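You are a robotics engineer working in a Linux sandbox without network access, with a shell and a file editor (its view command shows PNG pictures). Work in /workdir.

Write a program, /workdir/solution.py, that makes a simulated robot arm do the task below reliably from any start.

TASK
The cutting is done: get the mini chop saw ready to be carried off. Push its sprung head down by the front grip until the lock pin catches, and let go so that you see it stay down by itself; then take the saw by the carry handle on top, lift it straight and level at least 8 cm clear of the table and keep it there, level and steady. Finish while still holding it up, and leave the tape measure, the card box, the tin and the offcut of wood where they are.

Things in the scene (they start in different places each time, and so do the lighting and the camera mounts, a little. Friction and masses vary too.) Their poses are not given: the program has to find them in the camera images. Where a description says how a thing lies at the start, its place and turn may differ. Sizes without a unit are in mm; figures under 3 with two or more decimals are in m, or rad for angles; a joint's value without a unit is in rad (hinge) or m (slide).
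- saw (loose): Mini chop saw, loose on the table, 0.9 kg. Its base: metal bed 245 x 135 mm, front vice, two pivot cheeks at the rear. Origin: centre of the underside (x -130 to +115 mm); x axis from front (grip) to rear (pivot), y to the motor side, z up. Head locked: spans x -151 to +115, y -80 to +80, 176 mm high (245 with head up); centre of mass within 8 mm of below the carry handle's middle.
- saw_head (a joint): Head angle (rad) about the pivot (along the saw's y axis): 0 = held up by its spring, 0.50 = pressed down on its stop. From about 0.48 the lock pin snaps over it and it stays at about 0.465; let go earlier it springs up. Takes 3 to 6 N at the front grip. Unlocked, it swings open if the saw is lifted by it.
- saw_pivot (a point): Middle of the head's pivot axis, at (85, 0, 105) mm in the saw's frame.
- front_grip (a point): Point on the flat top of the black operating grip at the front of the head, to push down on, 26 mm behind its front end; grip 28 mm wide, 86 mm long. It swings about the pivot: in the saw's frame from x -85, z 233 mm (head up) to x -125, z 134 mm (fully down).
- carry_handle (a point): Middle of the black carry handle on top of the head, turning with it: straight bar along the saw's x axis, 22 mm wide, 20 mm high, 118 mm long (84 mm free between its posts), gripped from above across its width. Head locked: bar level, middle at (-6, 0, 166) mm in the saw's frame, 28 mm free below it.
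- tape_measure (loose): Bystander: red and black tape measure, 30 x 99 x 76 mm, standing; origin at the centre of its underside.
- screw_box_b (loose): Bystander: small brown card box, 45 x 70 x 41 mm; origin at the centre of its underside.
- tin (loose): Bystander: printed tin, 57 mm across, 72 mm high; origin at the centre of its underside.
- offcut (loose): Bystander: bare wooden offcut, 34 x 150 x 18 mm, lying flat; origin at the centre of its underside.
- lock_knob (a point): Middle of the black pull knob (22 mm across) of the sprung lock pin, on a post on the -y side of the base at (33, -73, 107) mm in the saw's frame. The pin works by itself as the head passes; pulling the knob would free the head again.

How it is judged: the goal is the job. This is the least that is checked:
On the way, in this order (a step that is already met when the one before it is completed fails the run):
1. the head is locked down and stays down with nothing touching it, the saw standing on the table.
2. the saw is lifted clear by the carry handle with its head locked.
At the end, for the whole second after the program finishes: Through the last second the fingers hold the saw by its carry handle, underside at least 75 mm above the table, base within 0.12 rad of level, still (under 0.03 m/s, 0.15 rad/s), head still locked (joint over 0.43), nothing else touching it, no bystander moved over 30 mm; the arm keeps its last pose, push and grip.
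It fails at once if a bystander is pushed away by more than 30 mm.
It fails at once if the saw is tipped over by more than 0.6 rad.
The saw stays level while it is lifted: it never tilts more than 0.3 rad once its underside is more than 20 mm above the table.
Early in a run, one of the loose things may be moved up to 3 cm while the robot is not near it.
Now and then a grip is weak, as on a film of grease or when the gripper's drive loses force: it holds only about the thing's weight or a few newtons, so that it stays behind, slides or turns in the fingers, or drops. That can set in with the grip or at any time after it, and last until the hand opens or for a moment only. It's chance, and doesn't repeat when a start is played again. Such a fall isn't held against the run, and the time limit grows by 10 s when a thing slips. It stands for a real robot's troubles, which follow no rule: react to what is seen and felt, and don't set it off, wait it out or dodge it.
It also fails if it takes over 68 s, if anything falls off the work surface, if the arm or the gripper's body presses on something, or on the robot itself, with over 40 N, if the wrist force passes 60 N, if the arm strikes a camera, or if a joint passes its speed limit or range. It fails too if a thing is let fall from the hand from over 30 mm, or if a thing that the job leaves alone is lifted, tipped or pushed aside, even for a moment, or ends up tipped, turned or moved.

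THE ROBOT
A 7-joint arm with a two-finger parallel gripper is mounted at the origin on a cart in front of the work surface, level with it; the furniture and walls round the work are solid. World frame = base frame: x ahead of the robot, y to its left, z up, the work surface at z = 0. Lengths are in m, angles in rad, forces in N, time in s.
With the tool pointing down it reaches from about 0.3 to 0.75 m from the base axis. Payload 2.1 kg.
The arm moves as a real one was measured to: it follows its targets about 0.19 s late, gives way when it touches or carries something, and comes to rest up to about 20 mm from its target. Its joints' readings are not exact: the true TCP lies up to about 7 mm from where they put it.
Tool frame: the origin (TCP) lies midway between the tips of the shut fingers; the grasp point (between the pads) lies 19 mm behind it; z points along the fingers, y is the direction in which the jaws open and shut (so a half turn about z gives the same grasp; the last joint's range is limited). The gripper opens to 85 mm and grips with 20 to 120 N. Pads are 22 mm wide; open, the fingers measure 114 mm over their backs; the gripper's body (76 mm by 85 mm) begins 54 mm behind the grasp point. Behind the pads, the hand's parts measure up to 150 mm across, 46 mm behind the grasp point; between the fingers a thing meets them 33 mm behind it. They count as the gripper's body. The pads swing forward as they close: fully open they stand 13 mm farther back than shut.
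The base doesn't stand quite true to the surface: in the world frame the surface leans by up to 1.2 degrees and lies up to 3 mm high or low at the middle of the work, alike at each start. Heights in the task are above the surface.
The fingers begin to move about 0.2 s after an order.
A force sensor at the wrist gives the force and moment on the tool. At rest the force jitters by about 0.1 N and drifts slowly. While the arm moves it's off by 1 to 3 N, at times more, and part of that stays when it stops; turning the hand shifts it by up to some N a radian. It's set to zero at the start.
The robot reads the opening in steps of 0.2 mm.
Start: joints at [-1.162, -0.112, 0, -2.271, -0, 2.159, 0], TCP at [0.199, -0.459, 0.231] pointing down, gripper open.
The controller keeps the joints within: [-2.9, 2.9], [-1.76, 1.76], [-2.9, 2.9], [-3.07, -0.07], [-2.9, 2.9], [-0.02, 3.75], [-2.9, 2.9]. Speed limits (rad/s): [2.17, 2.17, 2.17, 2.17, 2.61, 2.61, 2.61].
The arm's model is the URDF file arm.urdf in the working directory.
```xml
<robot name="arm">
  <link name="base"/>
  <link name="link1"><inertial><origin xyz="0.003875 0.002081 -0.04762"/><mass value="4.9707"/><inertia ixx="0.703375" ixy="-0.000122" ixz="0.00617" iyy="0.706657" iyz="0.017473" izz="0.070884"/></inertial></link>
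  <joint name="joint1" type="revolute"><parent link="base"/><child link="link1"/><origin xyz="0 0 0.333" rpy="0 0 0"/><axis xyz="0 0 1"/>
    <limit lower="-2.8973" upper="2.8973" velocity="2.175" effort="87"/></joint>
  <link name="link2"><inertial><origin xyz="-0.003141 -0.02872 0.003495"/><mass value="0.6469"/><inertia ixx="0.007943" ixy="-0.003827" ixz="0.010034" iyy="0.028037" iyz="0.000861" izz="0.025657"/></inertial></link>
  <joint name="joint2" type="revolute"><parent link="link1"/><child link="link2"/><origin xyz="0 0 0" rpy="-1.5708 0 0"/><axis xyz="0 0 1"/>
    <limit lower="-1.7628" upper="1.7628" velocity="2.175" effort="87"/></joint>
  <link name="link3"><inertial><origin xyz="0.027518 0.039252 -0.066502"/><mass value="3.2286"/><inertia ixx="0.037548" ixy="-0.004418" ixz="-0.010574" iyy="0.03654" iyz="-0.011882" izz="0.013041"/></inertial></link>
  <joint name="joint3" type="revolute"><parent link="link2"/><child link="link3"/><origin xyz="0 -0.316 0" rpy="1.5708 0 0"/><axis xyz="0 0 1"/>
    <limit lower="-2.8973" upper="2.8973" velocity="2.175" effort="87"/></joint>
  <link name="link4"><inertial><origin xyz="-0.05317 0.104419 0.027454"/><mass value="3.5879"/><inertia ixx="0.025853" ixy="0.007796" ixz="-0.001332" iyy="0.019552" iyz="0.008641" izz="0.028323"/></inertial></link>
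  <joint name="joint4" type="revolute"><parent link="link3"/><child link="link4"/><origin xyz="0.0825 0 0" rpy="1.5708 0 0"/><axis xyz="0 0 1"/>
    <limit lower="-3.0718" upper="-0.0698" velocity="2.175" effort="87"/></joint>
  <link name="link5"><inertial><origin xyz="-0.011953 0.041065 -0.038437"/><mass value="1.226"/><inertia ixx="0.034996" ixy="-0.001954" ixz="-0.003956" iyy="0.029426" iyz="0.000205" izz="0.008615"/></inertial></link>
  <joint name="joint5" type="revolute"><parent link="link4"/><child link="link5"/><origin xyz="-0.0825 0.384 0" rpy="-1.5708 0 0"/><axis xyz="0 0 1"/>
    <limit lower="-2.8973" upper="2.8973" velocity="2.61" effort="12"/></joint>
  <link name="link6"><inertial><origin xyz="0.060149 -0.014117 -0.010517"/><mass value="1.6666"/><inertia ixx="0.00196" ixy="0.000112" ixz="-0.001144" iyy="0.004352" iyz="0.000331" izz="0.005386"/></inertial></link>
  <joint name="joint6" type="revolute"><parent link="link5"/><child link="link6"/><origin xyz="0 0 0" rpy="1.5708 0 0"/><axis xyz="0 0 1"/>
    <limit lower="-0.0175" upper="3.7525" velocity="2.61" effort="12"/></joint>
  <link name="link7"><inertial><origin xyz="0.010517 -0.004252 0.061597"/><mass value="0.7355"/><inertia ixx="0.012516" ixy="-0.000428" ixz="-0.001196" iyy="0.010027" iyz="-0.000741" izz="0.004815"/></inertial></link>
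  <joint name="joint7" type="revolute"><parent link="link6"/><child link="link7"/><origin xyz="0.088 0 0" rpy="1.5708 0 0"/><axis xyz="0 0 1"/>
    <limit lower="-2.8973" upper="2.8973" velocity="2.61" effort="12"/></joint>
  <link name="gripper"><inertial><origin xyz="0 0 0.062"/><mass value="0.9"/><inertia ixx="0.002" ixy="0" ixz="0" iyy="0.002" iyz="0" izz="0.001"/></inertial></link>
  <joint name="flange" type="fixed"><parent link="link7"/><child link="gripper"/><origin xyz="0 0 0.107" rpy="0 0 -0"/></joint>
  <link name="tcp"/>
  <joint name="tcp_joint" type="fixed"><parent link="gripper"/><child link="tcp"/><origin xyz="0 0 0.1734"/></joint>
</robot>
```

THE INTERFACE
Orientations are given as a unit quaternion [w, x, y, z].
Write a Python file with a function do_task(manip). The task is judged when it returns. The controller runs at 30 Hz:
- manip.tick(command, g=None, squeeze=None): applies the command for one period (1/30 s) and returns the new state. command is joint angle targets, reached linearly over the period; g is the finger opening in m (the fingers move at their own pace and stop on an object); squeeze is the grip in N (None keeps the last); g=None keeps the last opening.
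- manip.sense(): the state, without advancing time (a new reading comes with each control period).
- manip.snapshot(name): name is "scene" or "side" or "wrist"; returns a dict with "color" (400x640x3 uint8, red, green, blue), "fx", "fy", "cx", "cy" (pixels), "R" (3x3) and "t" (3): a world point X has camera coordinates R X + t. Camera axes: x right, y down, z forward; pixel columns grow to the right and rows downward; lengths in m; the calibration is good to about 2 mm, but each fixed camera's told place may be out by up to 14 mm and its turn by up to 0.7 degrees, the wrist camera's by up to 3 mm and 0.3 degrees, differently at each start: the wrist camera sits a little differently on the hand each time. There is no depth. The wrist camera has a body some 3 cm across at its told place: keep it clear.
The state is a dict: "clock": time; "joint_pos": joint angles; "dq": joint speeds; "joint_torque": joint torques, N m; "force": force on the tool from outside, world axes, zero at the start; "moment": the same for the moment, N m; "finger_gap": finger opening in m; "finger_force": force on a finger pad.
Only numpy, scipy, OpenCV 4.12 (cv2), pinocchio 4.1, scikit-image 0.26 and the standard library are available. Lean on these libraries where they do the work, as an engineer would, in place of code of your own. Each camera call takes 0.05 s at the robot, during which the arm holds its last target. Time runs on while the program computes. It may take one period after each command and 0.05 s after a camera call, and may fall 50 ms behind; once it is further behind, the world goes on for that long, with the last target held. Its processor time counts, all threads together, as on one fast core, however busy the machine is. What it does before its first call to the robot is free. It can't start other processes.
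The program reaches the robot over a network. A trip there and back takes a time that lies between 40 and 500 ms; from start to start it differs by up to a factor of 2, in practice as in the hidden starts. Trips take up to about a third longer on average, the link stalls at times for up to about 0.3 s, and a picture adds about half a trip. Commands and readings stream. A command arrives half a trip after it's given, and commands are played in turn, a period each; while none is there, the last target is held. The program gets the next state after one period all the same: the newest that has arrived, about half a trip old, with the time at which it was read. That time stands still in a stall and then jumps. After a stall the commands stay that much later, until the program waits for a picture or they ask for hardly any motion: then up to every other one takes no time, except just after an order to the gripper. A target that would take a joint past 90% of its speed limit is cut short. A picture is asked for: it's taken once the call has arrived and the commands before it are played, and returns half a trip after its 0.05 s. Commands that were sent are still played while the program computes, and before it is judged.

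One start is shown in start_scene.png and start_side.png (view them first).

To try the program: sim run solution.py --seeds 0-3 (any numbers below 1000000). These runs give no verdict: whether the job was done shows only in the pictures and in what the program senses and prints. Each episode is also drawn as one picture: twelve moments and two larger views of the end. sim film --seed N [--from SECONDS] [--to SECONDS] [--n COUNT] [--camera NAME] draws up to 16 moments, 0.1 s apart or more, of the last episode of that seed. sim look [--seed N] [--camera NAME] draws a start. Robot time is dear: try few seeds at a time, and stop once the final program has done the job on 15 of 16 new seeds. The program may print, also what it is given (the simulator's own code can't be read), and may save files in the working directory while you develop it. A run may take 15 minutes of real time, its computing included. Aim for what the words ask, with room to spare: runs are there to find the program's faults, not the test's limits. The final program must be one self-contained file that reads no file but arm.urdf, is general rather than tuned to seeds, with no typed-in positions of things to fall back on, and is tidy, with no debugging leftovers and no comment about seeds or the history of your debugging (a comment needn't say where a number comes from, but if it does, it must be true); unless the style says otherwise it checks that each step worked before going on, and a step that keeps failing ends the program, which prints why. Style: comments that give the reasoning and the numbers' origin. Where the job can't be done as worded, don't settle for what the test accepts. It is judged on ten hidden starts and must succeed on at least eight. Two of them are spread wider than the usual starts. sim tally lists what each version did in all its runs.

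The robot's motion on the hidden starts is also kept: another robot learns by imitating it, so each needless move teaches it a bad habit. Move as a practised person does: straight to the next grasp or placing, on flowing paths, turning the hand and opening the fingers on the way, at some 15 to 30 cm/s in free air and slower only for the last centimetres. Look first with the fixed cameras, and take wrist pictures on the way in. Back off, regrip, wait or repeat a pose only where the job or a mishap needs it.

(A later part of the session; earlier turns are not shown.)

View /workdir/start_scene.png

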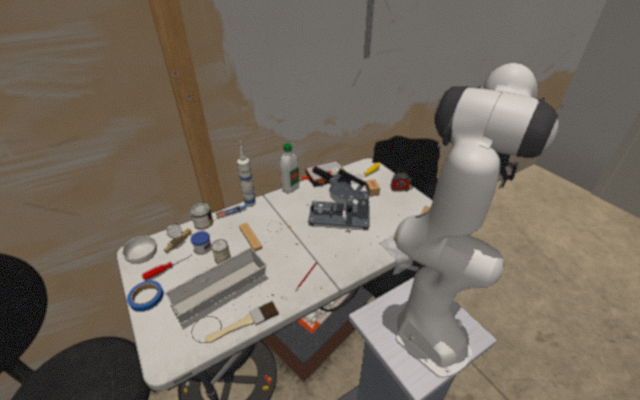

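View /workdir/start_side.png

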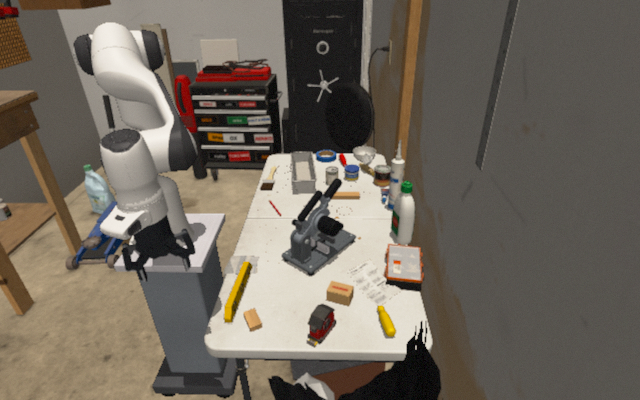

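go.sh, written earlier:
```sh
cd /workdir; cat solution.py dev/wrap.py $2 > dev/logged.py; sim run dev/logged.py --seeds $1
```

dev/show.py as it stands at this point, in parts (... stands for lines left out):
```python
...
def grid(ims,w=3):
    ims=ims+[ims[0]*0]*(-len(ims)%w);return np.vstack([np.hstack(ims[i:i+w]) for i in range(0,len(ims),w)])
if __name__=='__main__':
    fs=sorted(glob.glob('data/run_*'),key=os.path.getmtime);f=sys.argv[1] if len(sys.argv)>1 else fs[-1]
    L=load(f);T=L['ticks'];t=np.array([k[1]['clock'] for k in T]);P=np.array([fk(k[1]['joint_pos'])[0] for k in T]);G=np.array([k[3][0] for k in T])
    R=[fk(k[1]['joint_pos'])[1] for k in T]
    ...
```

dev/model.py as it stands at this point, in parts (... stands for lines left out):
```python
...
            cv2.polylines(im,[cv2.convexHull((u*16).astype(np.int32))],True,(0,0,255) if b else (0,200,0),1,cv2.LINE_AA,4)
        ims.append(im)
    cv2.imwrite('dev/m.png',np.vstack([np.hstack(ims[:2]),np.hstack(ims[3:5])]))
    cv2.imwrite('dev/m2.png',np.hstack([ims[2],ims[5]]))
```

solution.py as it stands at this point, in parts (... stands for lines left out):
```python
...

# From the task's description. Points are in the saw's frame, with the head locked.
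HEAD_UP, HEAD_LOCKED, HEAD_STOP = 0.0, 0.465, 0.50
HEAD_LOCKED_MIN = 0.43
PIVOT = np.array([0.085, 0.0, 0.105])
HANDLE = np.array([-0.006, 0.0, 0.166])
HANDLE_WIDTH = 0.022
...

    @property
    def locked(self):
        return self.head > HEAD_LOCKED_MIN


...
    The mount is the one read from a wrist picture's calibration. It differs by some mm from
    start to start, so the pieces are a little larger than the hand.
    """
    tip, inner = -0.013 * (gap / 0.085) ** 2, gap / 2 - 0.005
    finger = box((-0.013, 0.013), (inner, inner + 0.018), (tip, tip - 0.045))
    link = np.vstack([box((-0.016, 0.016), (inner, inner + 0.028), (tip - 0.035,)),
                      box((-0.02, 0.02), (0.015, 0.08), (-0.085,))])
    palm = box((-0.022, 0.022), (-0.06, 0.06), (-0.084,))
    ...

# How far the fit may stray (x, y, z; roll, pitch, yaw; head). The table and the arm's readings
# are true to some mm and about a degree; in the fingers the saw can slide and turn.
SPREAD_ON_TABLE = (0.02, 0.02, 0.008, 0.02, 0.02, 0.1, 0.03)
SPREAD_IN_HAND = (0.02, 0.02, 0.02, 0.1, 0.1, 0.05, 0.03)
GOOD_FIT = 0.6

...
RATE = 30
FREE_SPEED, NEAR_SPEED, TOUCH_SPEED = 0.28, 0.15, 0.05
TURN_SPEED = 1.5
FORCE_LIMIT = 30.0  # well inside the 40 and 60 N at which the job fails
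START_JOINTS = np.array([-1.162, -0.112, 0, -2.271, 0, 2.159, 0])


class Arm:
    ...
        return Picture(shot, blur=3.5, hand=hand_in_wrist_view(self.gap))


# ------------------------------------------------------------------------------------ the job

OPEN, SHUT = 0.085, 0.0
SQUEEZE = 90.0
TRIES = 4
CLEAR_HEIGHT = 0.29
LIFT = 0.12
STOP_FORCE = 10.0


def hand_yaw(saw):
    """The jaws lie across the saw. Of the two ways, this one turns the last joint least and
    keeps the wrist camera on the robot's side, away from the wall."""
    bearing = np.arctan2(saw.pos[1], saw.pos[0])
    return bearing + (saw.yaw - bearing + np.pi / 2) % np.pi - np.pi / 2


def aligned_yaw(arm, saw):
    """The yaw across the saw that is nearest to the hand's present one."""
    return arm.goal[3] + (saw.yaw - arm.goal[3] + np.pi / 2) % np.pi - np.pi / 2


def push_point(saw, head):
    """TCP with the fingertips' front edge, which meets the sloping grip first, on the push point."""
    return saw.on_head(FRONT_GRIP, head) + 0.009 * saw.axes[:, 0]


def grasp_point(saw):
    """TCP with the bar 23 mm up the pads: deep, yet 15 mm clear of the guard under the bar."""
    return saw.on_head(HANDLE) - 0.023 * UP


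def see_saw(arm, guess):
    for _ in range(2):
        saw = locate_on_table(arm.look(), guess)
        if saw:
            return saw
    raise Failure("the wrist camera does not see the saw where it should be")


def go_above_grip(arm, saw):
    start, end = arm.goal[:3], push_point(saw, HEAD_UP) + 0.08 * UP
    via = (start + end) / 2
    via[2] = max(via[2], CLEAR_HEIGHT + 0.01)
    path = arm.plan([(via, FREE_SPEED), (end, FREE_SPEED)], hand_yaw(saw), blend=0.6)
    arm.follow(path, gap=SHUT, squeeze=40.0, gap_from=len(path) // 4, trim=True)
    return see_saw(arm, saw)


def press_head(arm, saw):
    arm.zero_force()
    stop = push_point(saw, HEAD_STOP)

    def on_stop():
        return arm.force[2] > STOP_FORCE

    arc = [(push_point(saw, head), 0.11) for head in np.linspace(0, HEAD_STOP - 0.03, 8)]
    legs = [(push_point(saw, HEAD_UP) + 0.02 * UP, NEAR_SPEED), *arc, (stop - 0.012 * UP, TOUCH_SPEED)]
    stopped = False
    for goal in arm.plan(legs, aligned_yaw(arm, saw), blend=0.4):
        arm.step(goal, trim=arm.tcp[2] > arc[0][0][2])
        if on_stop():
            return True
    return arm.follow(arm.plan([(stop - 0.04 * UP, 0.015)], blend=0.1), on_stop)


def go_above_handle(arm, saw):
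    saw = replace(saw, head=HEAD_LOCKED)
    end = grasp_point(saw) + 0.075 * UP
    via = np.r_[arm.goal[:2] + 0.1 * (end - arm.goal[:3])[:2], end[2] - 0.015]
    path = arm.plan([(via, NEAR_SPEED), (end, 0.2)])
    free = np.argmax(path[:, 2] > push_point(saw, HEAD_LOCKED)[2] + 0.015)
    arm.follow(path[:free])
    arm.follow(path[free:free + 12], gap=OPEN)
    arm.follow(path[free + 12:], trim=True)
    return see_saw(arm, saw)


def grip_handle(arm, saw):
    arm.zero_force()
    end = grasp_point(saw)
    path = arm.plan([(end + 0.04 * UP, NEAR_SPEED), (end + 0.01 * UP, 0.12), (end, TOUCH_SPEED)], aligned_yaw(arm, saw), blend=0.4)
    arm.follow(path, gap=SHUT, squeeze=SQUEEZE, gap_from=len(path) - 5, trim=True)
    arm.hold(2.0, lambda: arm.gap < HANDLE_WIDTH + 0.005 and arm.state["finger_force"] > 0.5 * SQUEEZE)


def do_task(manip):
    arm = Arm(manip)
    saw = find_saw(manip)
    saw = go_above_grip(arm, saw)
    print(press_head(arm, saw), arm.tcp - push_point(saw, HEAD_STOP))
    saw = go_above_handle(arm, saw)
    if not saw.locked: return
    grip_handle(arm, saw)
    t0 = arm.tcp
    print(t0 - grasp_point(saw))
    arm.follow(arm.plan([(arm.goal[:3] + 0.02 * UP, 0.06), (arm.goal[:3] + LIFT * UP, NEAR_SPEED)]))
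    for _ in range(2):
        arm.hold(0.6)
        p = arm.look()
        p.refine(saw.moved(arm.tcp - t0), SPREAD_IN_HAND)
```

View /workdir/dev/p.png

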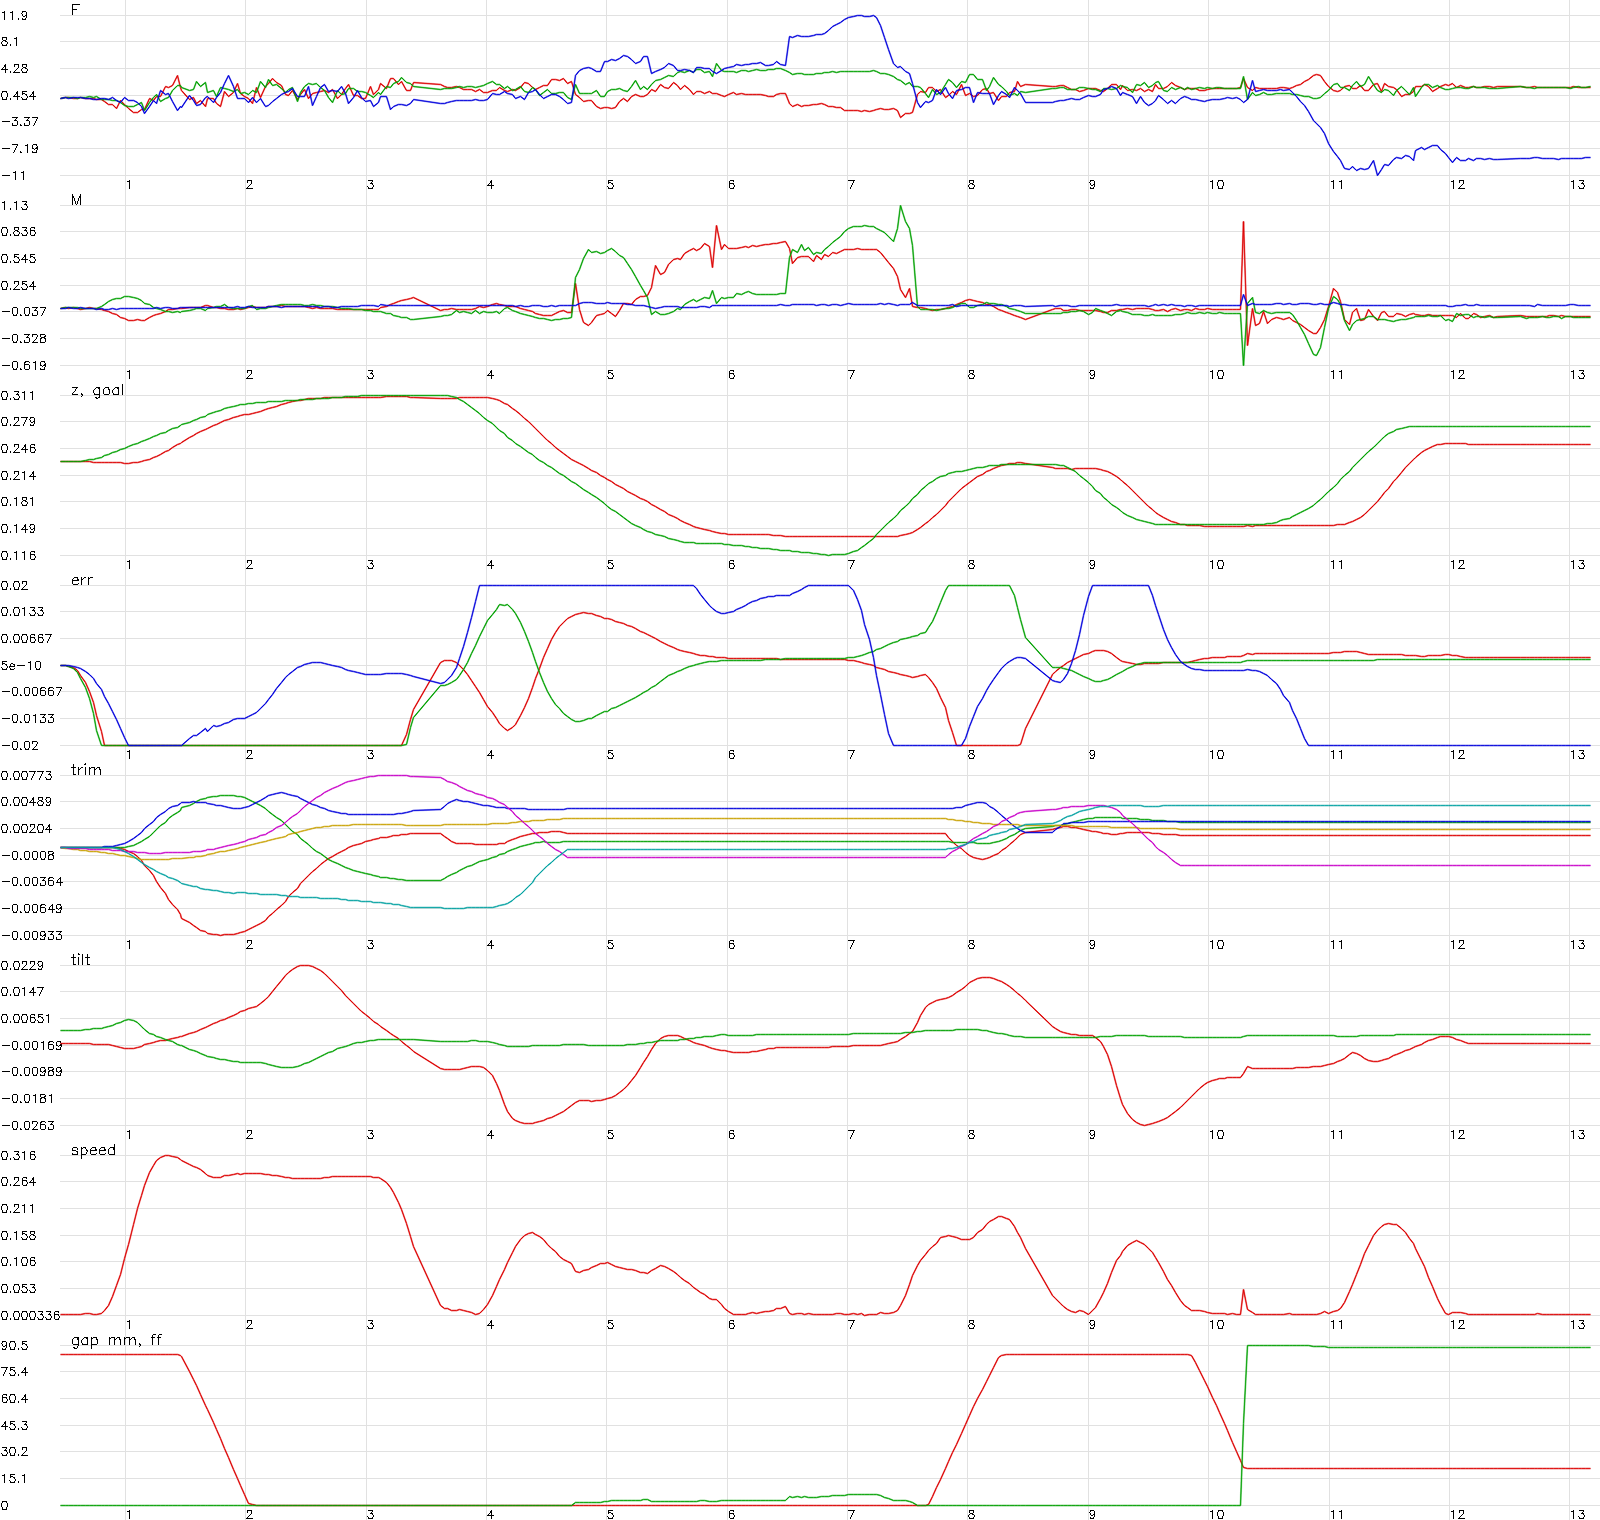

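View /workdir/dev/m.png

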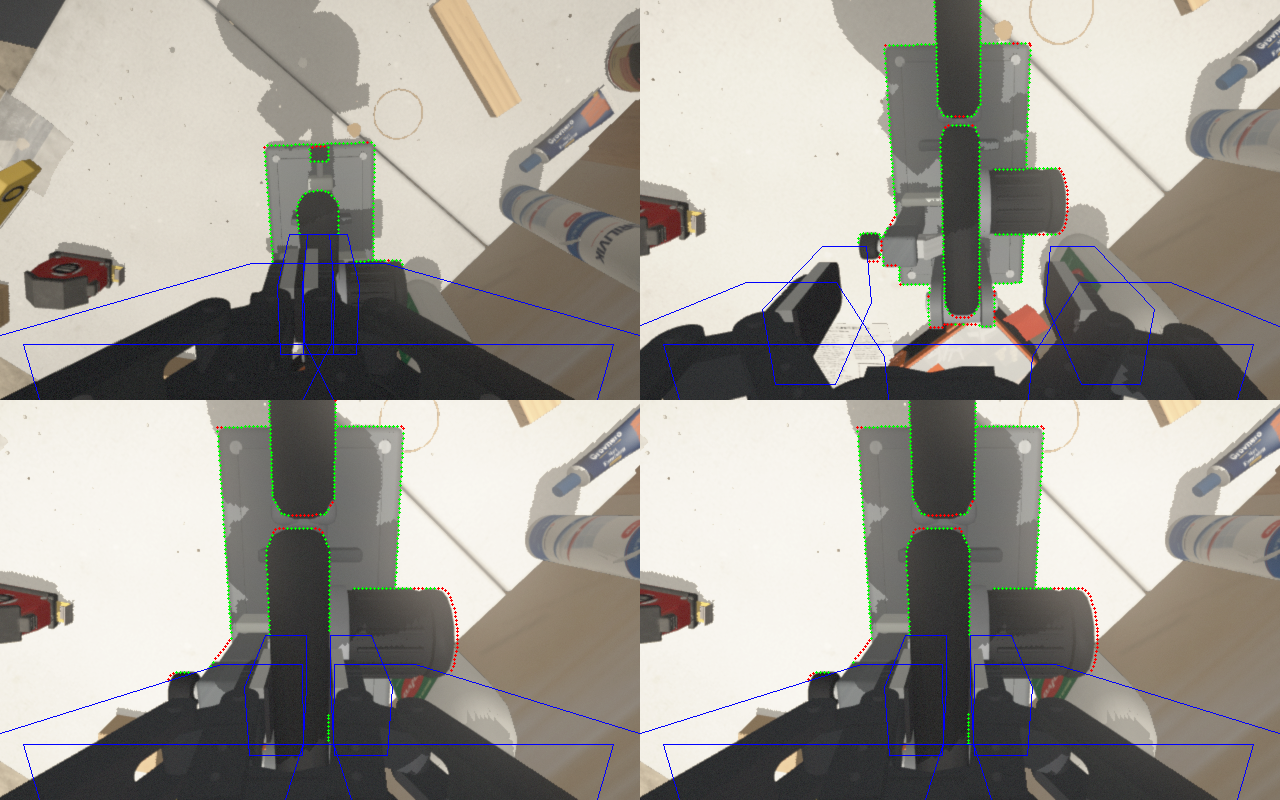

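```bash
cd /workdir; python3 - <<'E'
s=open('solution.py').read()
s=s[:s.index('# ------------------------------------------------------------------------------------ the job')]
s=s.replace('''HEAD_LOCKED_MIN = 0.43
''','')
s=s.replace('''        return self.head > HEAD_LOCKED_MIN''','''        """A free head either rests under the pin or springs right up, so this needs no fine limit."""
        return self.head > HEAD_LOCKED - 0.06''')
s=s.replace("gap / 2 - 0.005","gap / 2 - 0.010").replace("inner + 0.018","inner + 0.028").replace("inner + 0.028), (tip - 0.035","inner + 0.038), (tip - 0.035")
s=s.replace("FORCE_LIMIT = 30.0  # well inside the 40 and 60 N at which the job fails\nSTART_JOINTS = np.array([-1.162, -0.112, 0, -2.271, 0, 2.159, 0])\n","")
s=s.replace("0.02, 0.02, 0.1, 0.03)","0.02, 0.02, 0.1, 0.01)").replace("0.1, 0.1, 0.05, 0.03)","0.1, 0.1, 0.05, 0.01)")
s+='''# ------------------------------------------------------------------------------------ the job

OPEN, SHUT = 0.085, 0.0
SQUEEZE = 90.0  # ten times the saw's weight, so that it can't turn in the pads either
TRIES = 4  # of each step
STOP_FORCE = 10.0  # the head's spring takes 6 N at most, and a moving arm reads up to 3 N off
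LOOK_HEIGHT = 0.075  # of the TCP over its next contact, where the wrist picture is taken
SAG = 0.022  # how far the arm was measured to give way under 9 N, which is the saw's weight
CLEARANCE, CLEARANCE_MIN = 0.11, 0.09  # aimed at and accepted, for the 0.08 that is asked


def yaw_across(saw, near):
    """Of the two yaws that put the jaws across the saw, the one closer to `near`."""
    return near + (saw.yaw - near + np.pi / 2) % np.pi - np.pi / 2


def push_point(saw, head):
    """The TCP when the fingertips' front edge, which meets the sloping grip first, is on the
    grip's push point. Following this arc, the tips don't rub and so don't drag the saw."""
    return saw.on_head(FRONT_GRIP, head) + 0.009 * saw.axes[:, 0]


def grasp_point(saw):
    """The TCP with the bar's middle 23 mm up the pads: deep, yet 15 mm clear of the head."""
    return saw.on_head(HANDLE, HEAD_LOCKED) - 0.023 * UP


def see_saw(arm, guess):
    for _ in range(2):
        saw = locate_on_table(arm.look(), guess)
        if saw:
            return saw
    raise Failure("the wrist camera does not see the saw standing where it should")


def go_above_grip(arm, saw, yaw):
    """Sweep in over the front grip. The fingers stay open so as not to hide the saw."""
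    end = push_point(saw, HEAD_UP) + LOOK_HEIGHT * UP
    # Nearly all the height is gained in the first half, before the saw (0.245 tall) is near.
    via = np.r_[(arm.goal[:2] + end[:2]) / 2, end[2] - 0.008]
    arm.follow(arm.plan([(via, FREE_SPEED), (end, FREE_SPEED)], yaw, blend=0.6), gap=OPEN, trim=True)


def press_head(arm, saw):
    """Shut the fingers on the way down and push the head round to its stop; True if that is felt."""
    arm.zero_force()
    top, stop = push_point(saw, HEAD_UP), push_point(saw, HEAD_STOP)

    def resisted():
        return arm.force[2] > STOP_FORCE

    # The fingers take 0.8 s to shut, a little less than the way down to the grip. The path ends
    # below the stop by what the arm gives way: its softness sets the force, whatever the delay.
    arc = [(push_point(saw, head), 0.12) for head in np.linspace(HEAD_UP, HEAD_STOP, 8)]
    legs = [(top + 0.02 * UP, NEAR_SPEED), *arc, (stop - (SAG + 0.008) * UP, TOUCH_SPEED)]
    path = arm.plan(legs, yaw_across(saw, arm.goal[3]), blend=0.4)
    free = np.argmax(path[:, 2] < top[2] - 0.015)  # the arm lags, so it only touches from here on
    felt = (arm.follow(path[:free], resisted, gap=SHUT, squeeze=40.0, trim=True)
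            or arm.follow(path[free:], resisted)
            or arm.follow(arm.plan([(stop - 0.055 * UP, 0.02)], blend=0.1), resisted)
            or arm.hold(0.6, resisted))
    return felt and abs(arm.tcp[2] - stop[2]) < 0.015


def let_go_of_head(arm, saw):
    """Rise off the grip and arch over the handle's front end, opening the fingers on the way.

    Should the pin not have caught, the head springs up between them and meets nothing.
    """
    end = grasp_point(saw) + LOOK_HEIGHT * UP
    via = np.r_[0.9 * arm.goal[:2] + 0.1 * end[:2], end[2] - 0.012]
    path = arm.plan([(via, 0.2), (end, 0.2)])
    off_grip = np.argmax(path[:, 2] > push_point(saw, HEAD_LOCKED)[2] + 0.015)
    felt_free = off_grip + 12  # by now the readings, too, are from after the contact
    arm.follow(path[:felt_free], gap=OPEN, gap_from=off_grip)
    arm.follow(path[felt_free:], trim=True)


def lock_head(arm, saw):
    """Push the head down until it is seen to stay there untouched; ends above the carry handle."""
    # Nearest to the saw's bearing, the last joint turns least and the wrist camera stays on
    # the robot's side, away from the wall.
    far = np.linalg.norm(arm.goal[:2] - saw.pos[:2]) > 0.2
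    yaw = yaw_across(saw, np.arctan2(saw.pos[1], saw.pos[0]) if far else arm.goal[3])
    for _ in range(TRIES):
        go_above_grip(arm, saw, yaw_across(saw, yaw))
        saw = see_saw(arm, saw)
        if not saw.locked and not press_head(arm, saw):
            print("The head's stop was not felt where it should be; looking again.")
            continue
        let_go_of_head(arm, saw)
        saw = see_saw(arm, replace(saw, head=HEAD_LOCKED))
        if saw.locked:
            return saw
        print("The head sprang up again.")
    raise Failure("the head does not lock down")


def gripping(arm):
    """The fingers are the bar's width apart and press on it."""
    return abs(arm.gap - HANDLE_WIDTH) < 0.004 and arm.state["finger_force"] > 0.5 * SQUEEZE


def empty(arm):
    return arm.gap < HANDLE_WIDTH / 3


def grip_handle(arm, saw):
    """Come down over the middle of the bar, above the centre of mass; True if it is gripped."""
    arm.zero_force()
    end = grasp_point(saw)
    # The hand is centred by the time the tips pass the bar's top, 33 mm above the end.
    legs = [(end + height * UP, speed) for height, speed in ((0.04, NEAR_SPEED), (0.01, 0.12))
            if arm.goal[2] > end[2] + height + 0.01]
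    path = arm.plan(legs + [(end, TOUCH_SPEED)], yaw_across(saw, arm.goal[3]), blend=0.4)
    # The fingers need 0.6 s to reach the bar and the arm lags 0.2 s: ordered 0.3 s before the
    # path's end, they touch just after it has settled.
    if arm.follow(path, lambda: arm.force[2] > STOP_FORCE, gap=SHUT, squeeze=SQUEEZE, gap_from=len(path) - 9, trim=True):
        return False
    arm.hold(1.5, lambda: gripping(arm) or empty(arm))
    return gripping(arm)


def lift_and_hold(arm, saw):
    """Lift straight up and check the hold. Returns what is wrong with it, or None."""
    start = arm.tcp

    def lost():
        return not gripping(arm)

    # The first stretch only takes up the sag, so the saw leaves the table gently.
    legs = [(arm.goal[:3] + SAG * UP, 0.1), (arm.goal[:3] + (SAG + CLEARANCE) * UP, NEAR_SPEED)]
    if arm.follow(arm.plan(legs), lost):
        return "the grip gave way during the lift"

    # A slow slide or turn doesn't show in the gripper's readings, so the saw is looked at
    # twice: once against where it was gripped, once more against that for creep.
    seen = []
    for _ in range(2):
        if arm.hold(0.4, lost):
            return "the grip gave way in the air"
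        picture = arm.look()
        expected = saw.moved(arm.tcp - start)
        held, fit = picture.refine(expected, SPREAD_IN_HAND)
        if lost() or arm.force[2] > -4.0:  # about half its weight
            return "the saw no longer hangs in the fingers"
        if fit < GOOD_FIT or np.linalg.norm(held.on_head(HANDLE) - expected.on_head(HANDLE)) > 0.007:
            return "the saw has slid in the fingers"
        if held.tilt > 0.08:  # 0.12 is allowed
            return "the saw hangs askew"
        if held.pos[2] - saw.pos[2] < CLEARANCE_MIN:
            return "the saw hangs too low"
        seen.append(held.corners() - arm.tcp)
    if np.linalg.norm(seen[1] - seen[0], axis=1).mean() > 0.002 or arm.hold(0.1, lost):
        return "the saw is creeping in the fingers"
    return None


def release_saw(arm, saw):
    """After a bad grip: stand the saw back on the table if it is still held, and open the hand."""
    grasp = grasp_point(saw)
    if not empty(arm) and arm.goal[2] > grasp[2] + 0.002:
        # With the arm sagging and the saw slid down, it may touch 40 mm before the grasp's height.
        legs = [(grasp + 0.04 * UP, NEAR_SPEED)] if arm.goal[2] > grasp[2] + 0.05 else []
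        arm.follow(arm.plan(legs + [(grasp, TOUCH_SPEED)], blend=0.4), lambda: empty(arm) or arm.force[2] > 5.0)
        arm.hold(1.0, lambda: arm.force[2] > -3.0)  # until the table has the weight
    if empty(arm) or arm.tcp[2] > grasp[2] + 0.025:
        # The fingers are not round the bar, and the saw may have jumped: look from above.
        arm.follow(arm.plan([(grasp + LOOK_HEIGHT * UP, NEAR_SPEED)]), gap=OPEN)
    arm.hold(1.5, lambda: arm.gap > OPEN - 0.005, gap=OPEN)


def ready_saw(manip):
    arm = Arm(manip)
    saw = find_saw(manip) or find_saw(manip)
    if not saw:
        raise Failure("the fixed cameras do not see the saw")
    for _ in range(TRIES):
        if not saw.locked:
            saw = lock_head(arm, saw)
        trouble = lift_and_hold(arm, saw) if grip_handle(arm, saw) else "the handle is not firmly gripped"
        if not trouble:
            return
        print(f"Letting go to grip again: {trouble}.")
        release_saw(arm, saw)
        saw = see_saw(arm, saw)
    raise Failure(f"no steady hold in {TRIES} tries ({trouble})")


def do_task(manip):
    try:
        ready_saw(manip)
        print("Done: the head is locked and the saw is held up, level and steady.")
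    except Failure as failure:
        print(f"Stopped: {failure}.")
'''
open('solution.py','w').write(s)
E
bash dev/go.sh 2-5; python3 - <<'E'
import sys;sys.path[:0]=['dev','.']
from show import *
fs=sorted(glob.glob('data/run_*'),key=os.path.getmtime)[-4:]
cv2.imwrite('dev/m2.png',grid(sum([overlay(load(f))[:3] for f in fs],[])))
E
python3 dev/show.py
```

View /workdir/dev/m2.png

View /workdir/dev/p.png

```text
seed 2: ran (13.22 s, 0.08 s of it while the program computed)
  peaks (forces smoothed over 0.04 s; joint_speed as a share of its limit): {'wrist_N': 15.76, 'joint_speed': 0.31}
  printed:
      fit t=3.08 q=0.89 [ 0.6305 -0.0618  0.0064] yaw -0.305 tilt 0.006 head 0.001 moved [-0.0025  0.0003  0.0063]
      fit t=7.15 q=0.89 [ 0.6297 -0.0594  0.0066] yaw -0.299 tilt 0.011 head 0.466 moved [-0.0021 -0.0003  0.0001]
      fit t=10.79 q=0.78 [ 0.6314 -0.0567  0.1164] yaw -0.298 tilt 0.028 head 0.462 moved [-0.0014  0.0009 -0.0005]
      fit t=11.44 q=0.78 [ 0.6314 -0.0567  0.1164] yaw -0.298 tilt 0.028 head 0.462 moved [-0.0014  0.0009 -0.0005]
    Done: the head is locked and the saw is held up, level and steady.
      log data/run_2159532.pkl snap 0.23
seed 3: ran (12.83 s, 0.07 s of it while the program computed)
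  peaks (forces smoothed over 0.04 s; joint_speed as a share of its limit): {'wrist_N': 12.02, 'joint_speed': 0.29}
  printed:
      fit t=2.85 q=0.92 [ 0.5984 -0.0698  0.0058] yaw 1.778 tilt 0.028 head -0.001 moved [-0.0048  0.0033  0.0049]
      fit t=6.88 q=0.82 [ 0.5995 -0.0672  0.008 ] yaw 1.782 tilt 0.019 head 0.460 moved [-0.001   0.0013  0.0027]
      fit t=10.50 q=0.73 [ 0.5973 -0.0635  0.1137] yaw 1.787 tilt 0.012 head 0.460 moved [-0.0012  0.0014 -0.0016]
      fit t=11.08 q=0.73 [ 0.5973 -0.0635  0.1137] yaw 1.787 tilt 0.012 head 0.460 moved [-0.0012  0.0014 -0.0017]
    Done: the head is locked and the saw is held up, level and steady.
      log data/run_2159520.pkl snap 0.18
seed 4: ran (13.25 s, 0.05 s of it while the program computed)
  peaks (forces smoothed over 0.04 s; joint_speed as a share of its limit): {'wrist_N': 15.12, 'joint_speed': 0.38}
  printed:
      fit t=2.85 q=0.92 [ 0.6063 -0.0811  0.0028] yaw 1.394 tilt 0.030 head -0.004 moved [0.0008 0.0031 0.0021]
      fit t=7.06 q=0.87 [ 0.6252 -0.0868  0.0051] yaw 1.401 tilt 0.017 head 0.459 moved [0.0009 0.0004 0.0028]
      fit t=10.84 q=0.84 [ 0.6291 -0.0857  0.1119] yaw 1.397 tilt 0.017 head 0.455 moved [-0.0006  0.0028 -0.0015]
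      fit t=11.49 q=0.83 [ 0.6291 -0.0857  0.1119] yaw 1.397 tilt 0.017 head 0.455 moved [-0.0006  0.0029 -0.0016]
    Done: the head is locked and the saw is held up, level and steady.
      log data/run_2159528.pkl snap 0.21
seed 5: ran (17.85 s, 0.45 s of it while the program computed)
  peaks (forces smoothed over 0.04 s; joint_speed as a share of its limit): {'wrist_N': 10.11, 'joint_speed': 0.35}
  printed:
      fit t=3.67 q=0.91 [0.6028 0.0376 0.0076] yaw -2.090 tilt 0.023 head -0.003 moved [ 0.0001 -0.0005  0.0074]
    The head's stop was not felt where it should be; looking again.
      fit t=9.72 q=0.55 [0.5692 0.0563 0.0066] yaw -1.988 tilt 0.004 head 0.001 moved [-0.0022 -0.0002 -0.001 ]
      fit t=9.72 q=0.89 [0.5693 0.0563 0.0062] yaw -1.985 tilt 0.022 head 0.463 moved [-0.0031 -0.002  -0.0012]
      fit t=11.70 q=0.85 [0.5685 0.0589 0.006 ] yaw -1.980 tilt 0.019 head 0.461 moved [ 0.0002 -0.0003  0.0001]
      fit t=15.38 q=0.68 [0.5694 0.0618 0.1146] yaw -1.974 tilt 0.019 head 0.458 moved [-0.0008  0.0027 -0.0015]
      fit t=16.07 q=0.70 [0.5694 0.0618 0.1146] yaw -1.974 tilt 0.020 head 0.458 moved [-0.0008  0.0027 -0.0015]
    Done: the head is locked and the saw is held up, level and steady.
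      log data/run_2159564.pkl snap 0.23
seed 2 drawn, picture: /workdir/pics/film_7_2.png
seed 3 drawn, picture: /workdir/pics/film_7_3.png
seed 4 drawn, picture: /workdir/pics/film_7_4.png
seed 5 drawn, picture: /workdir/pics/film_7_5.png
4 run
```

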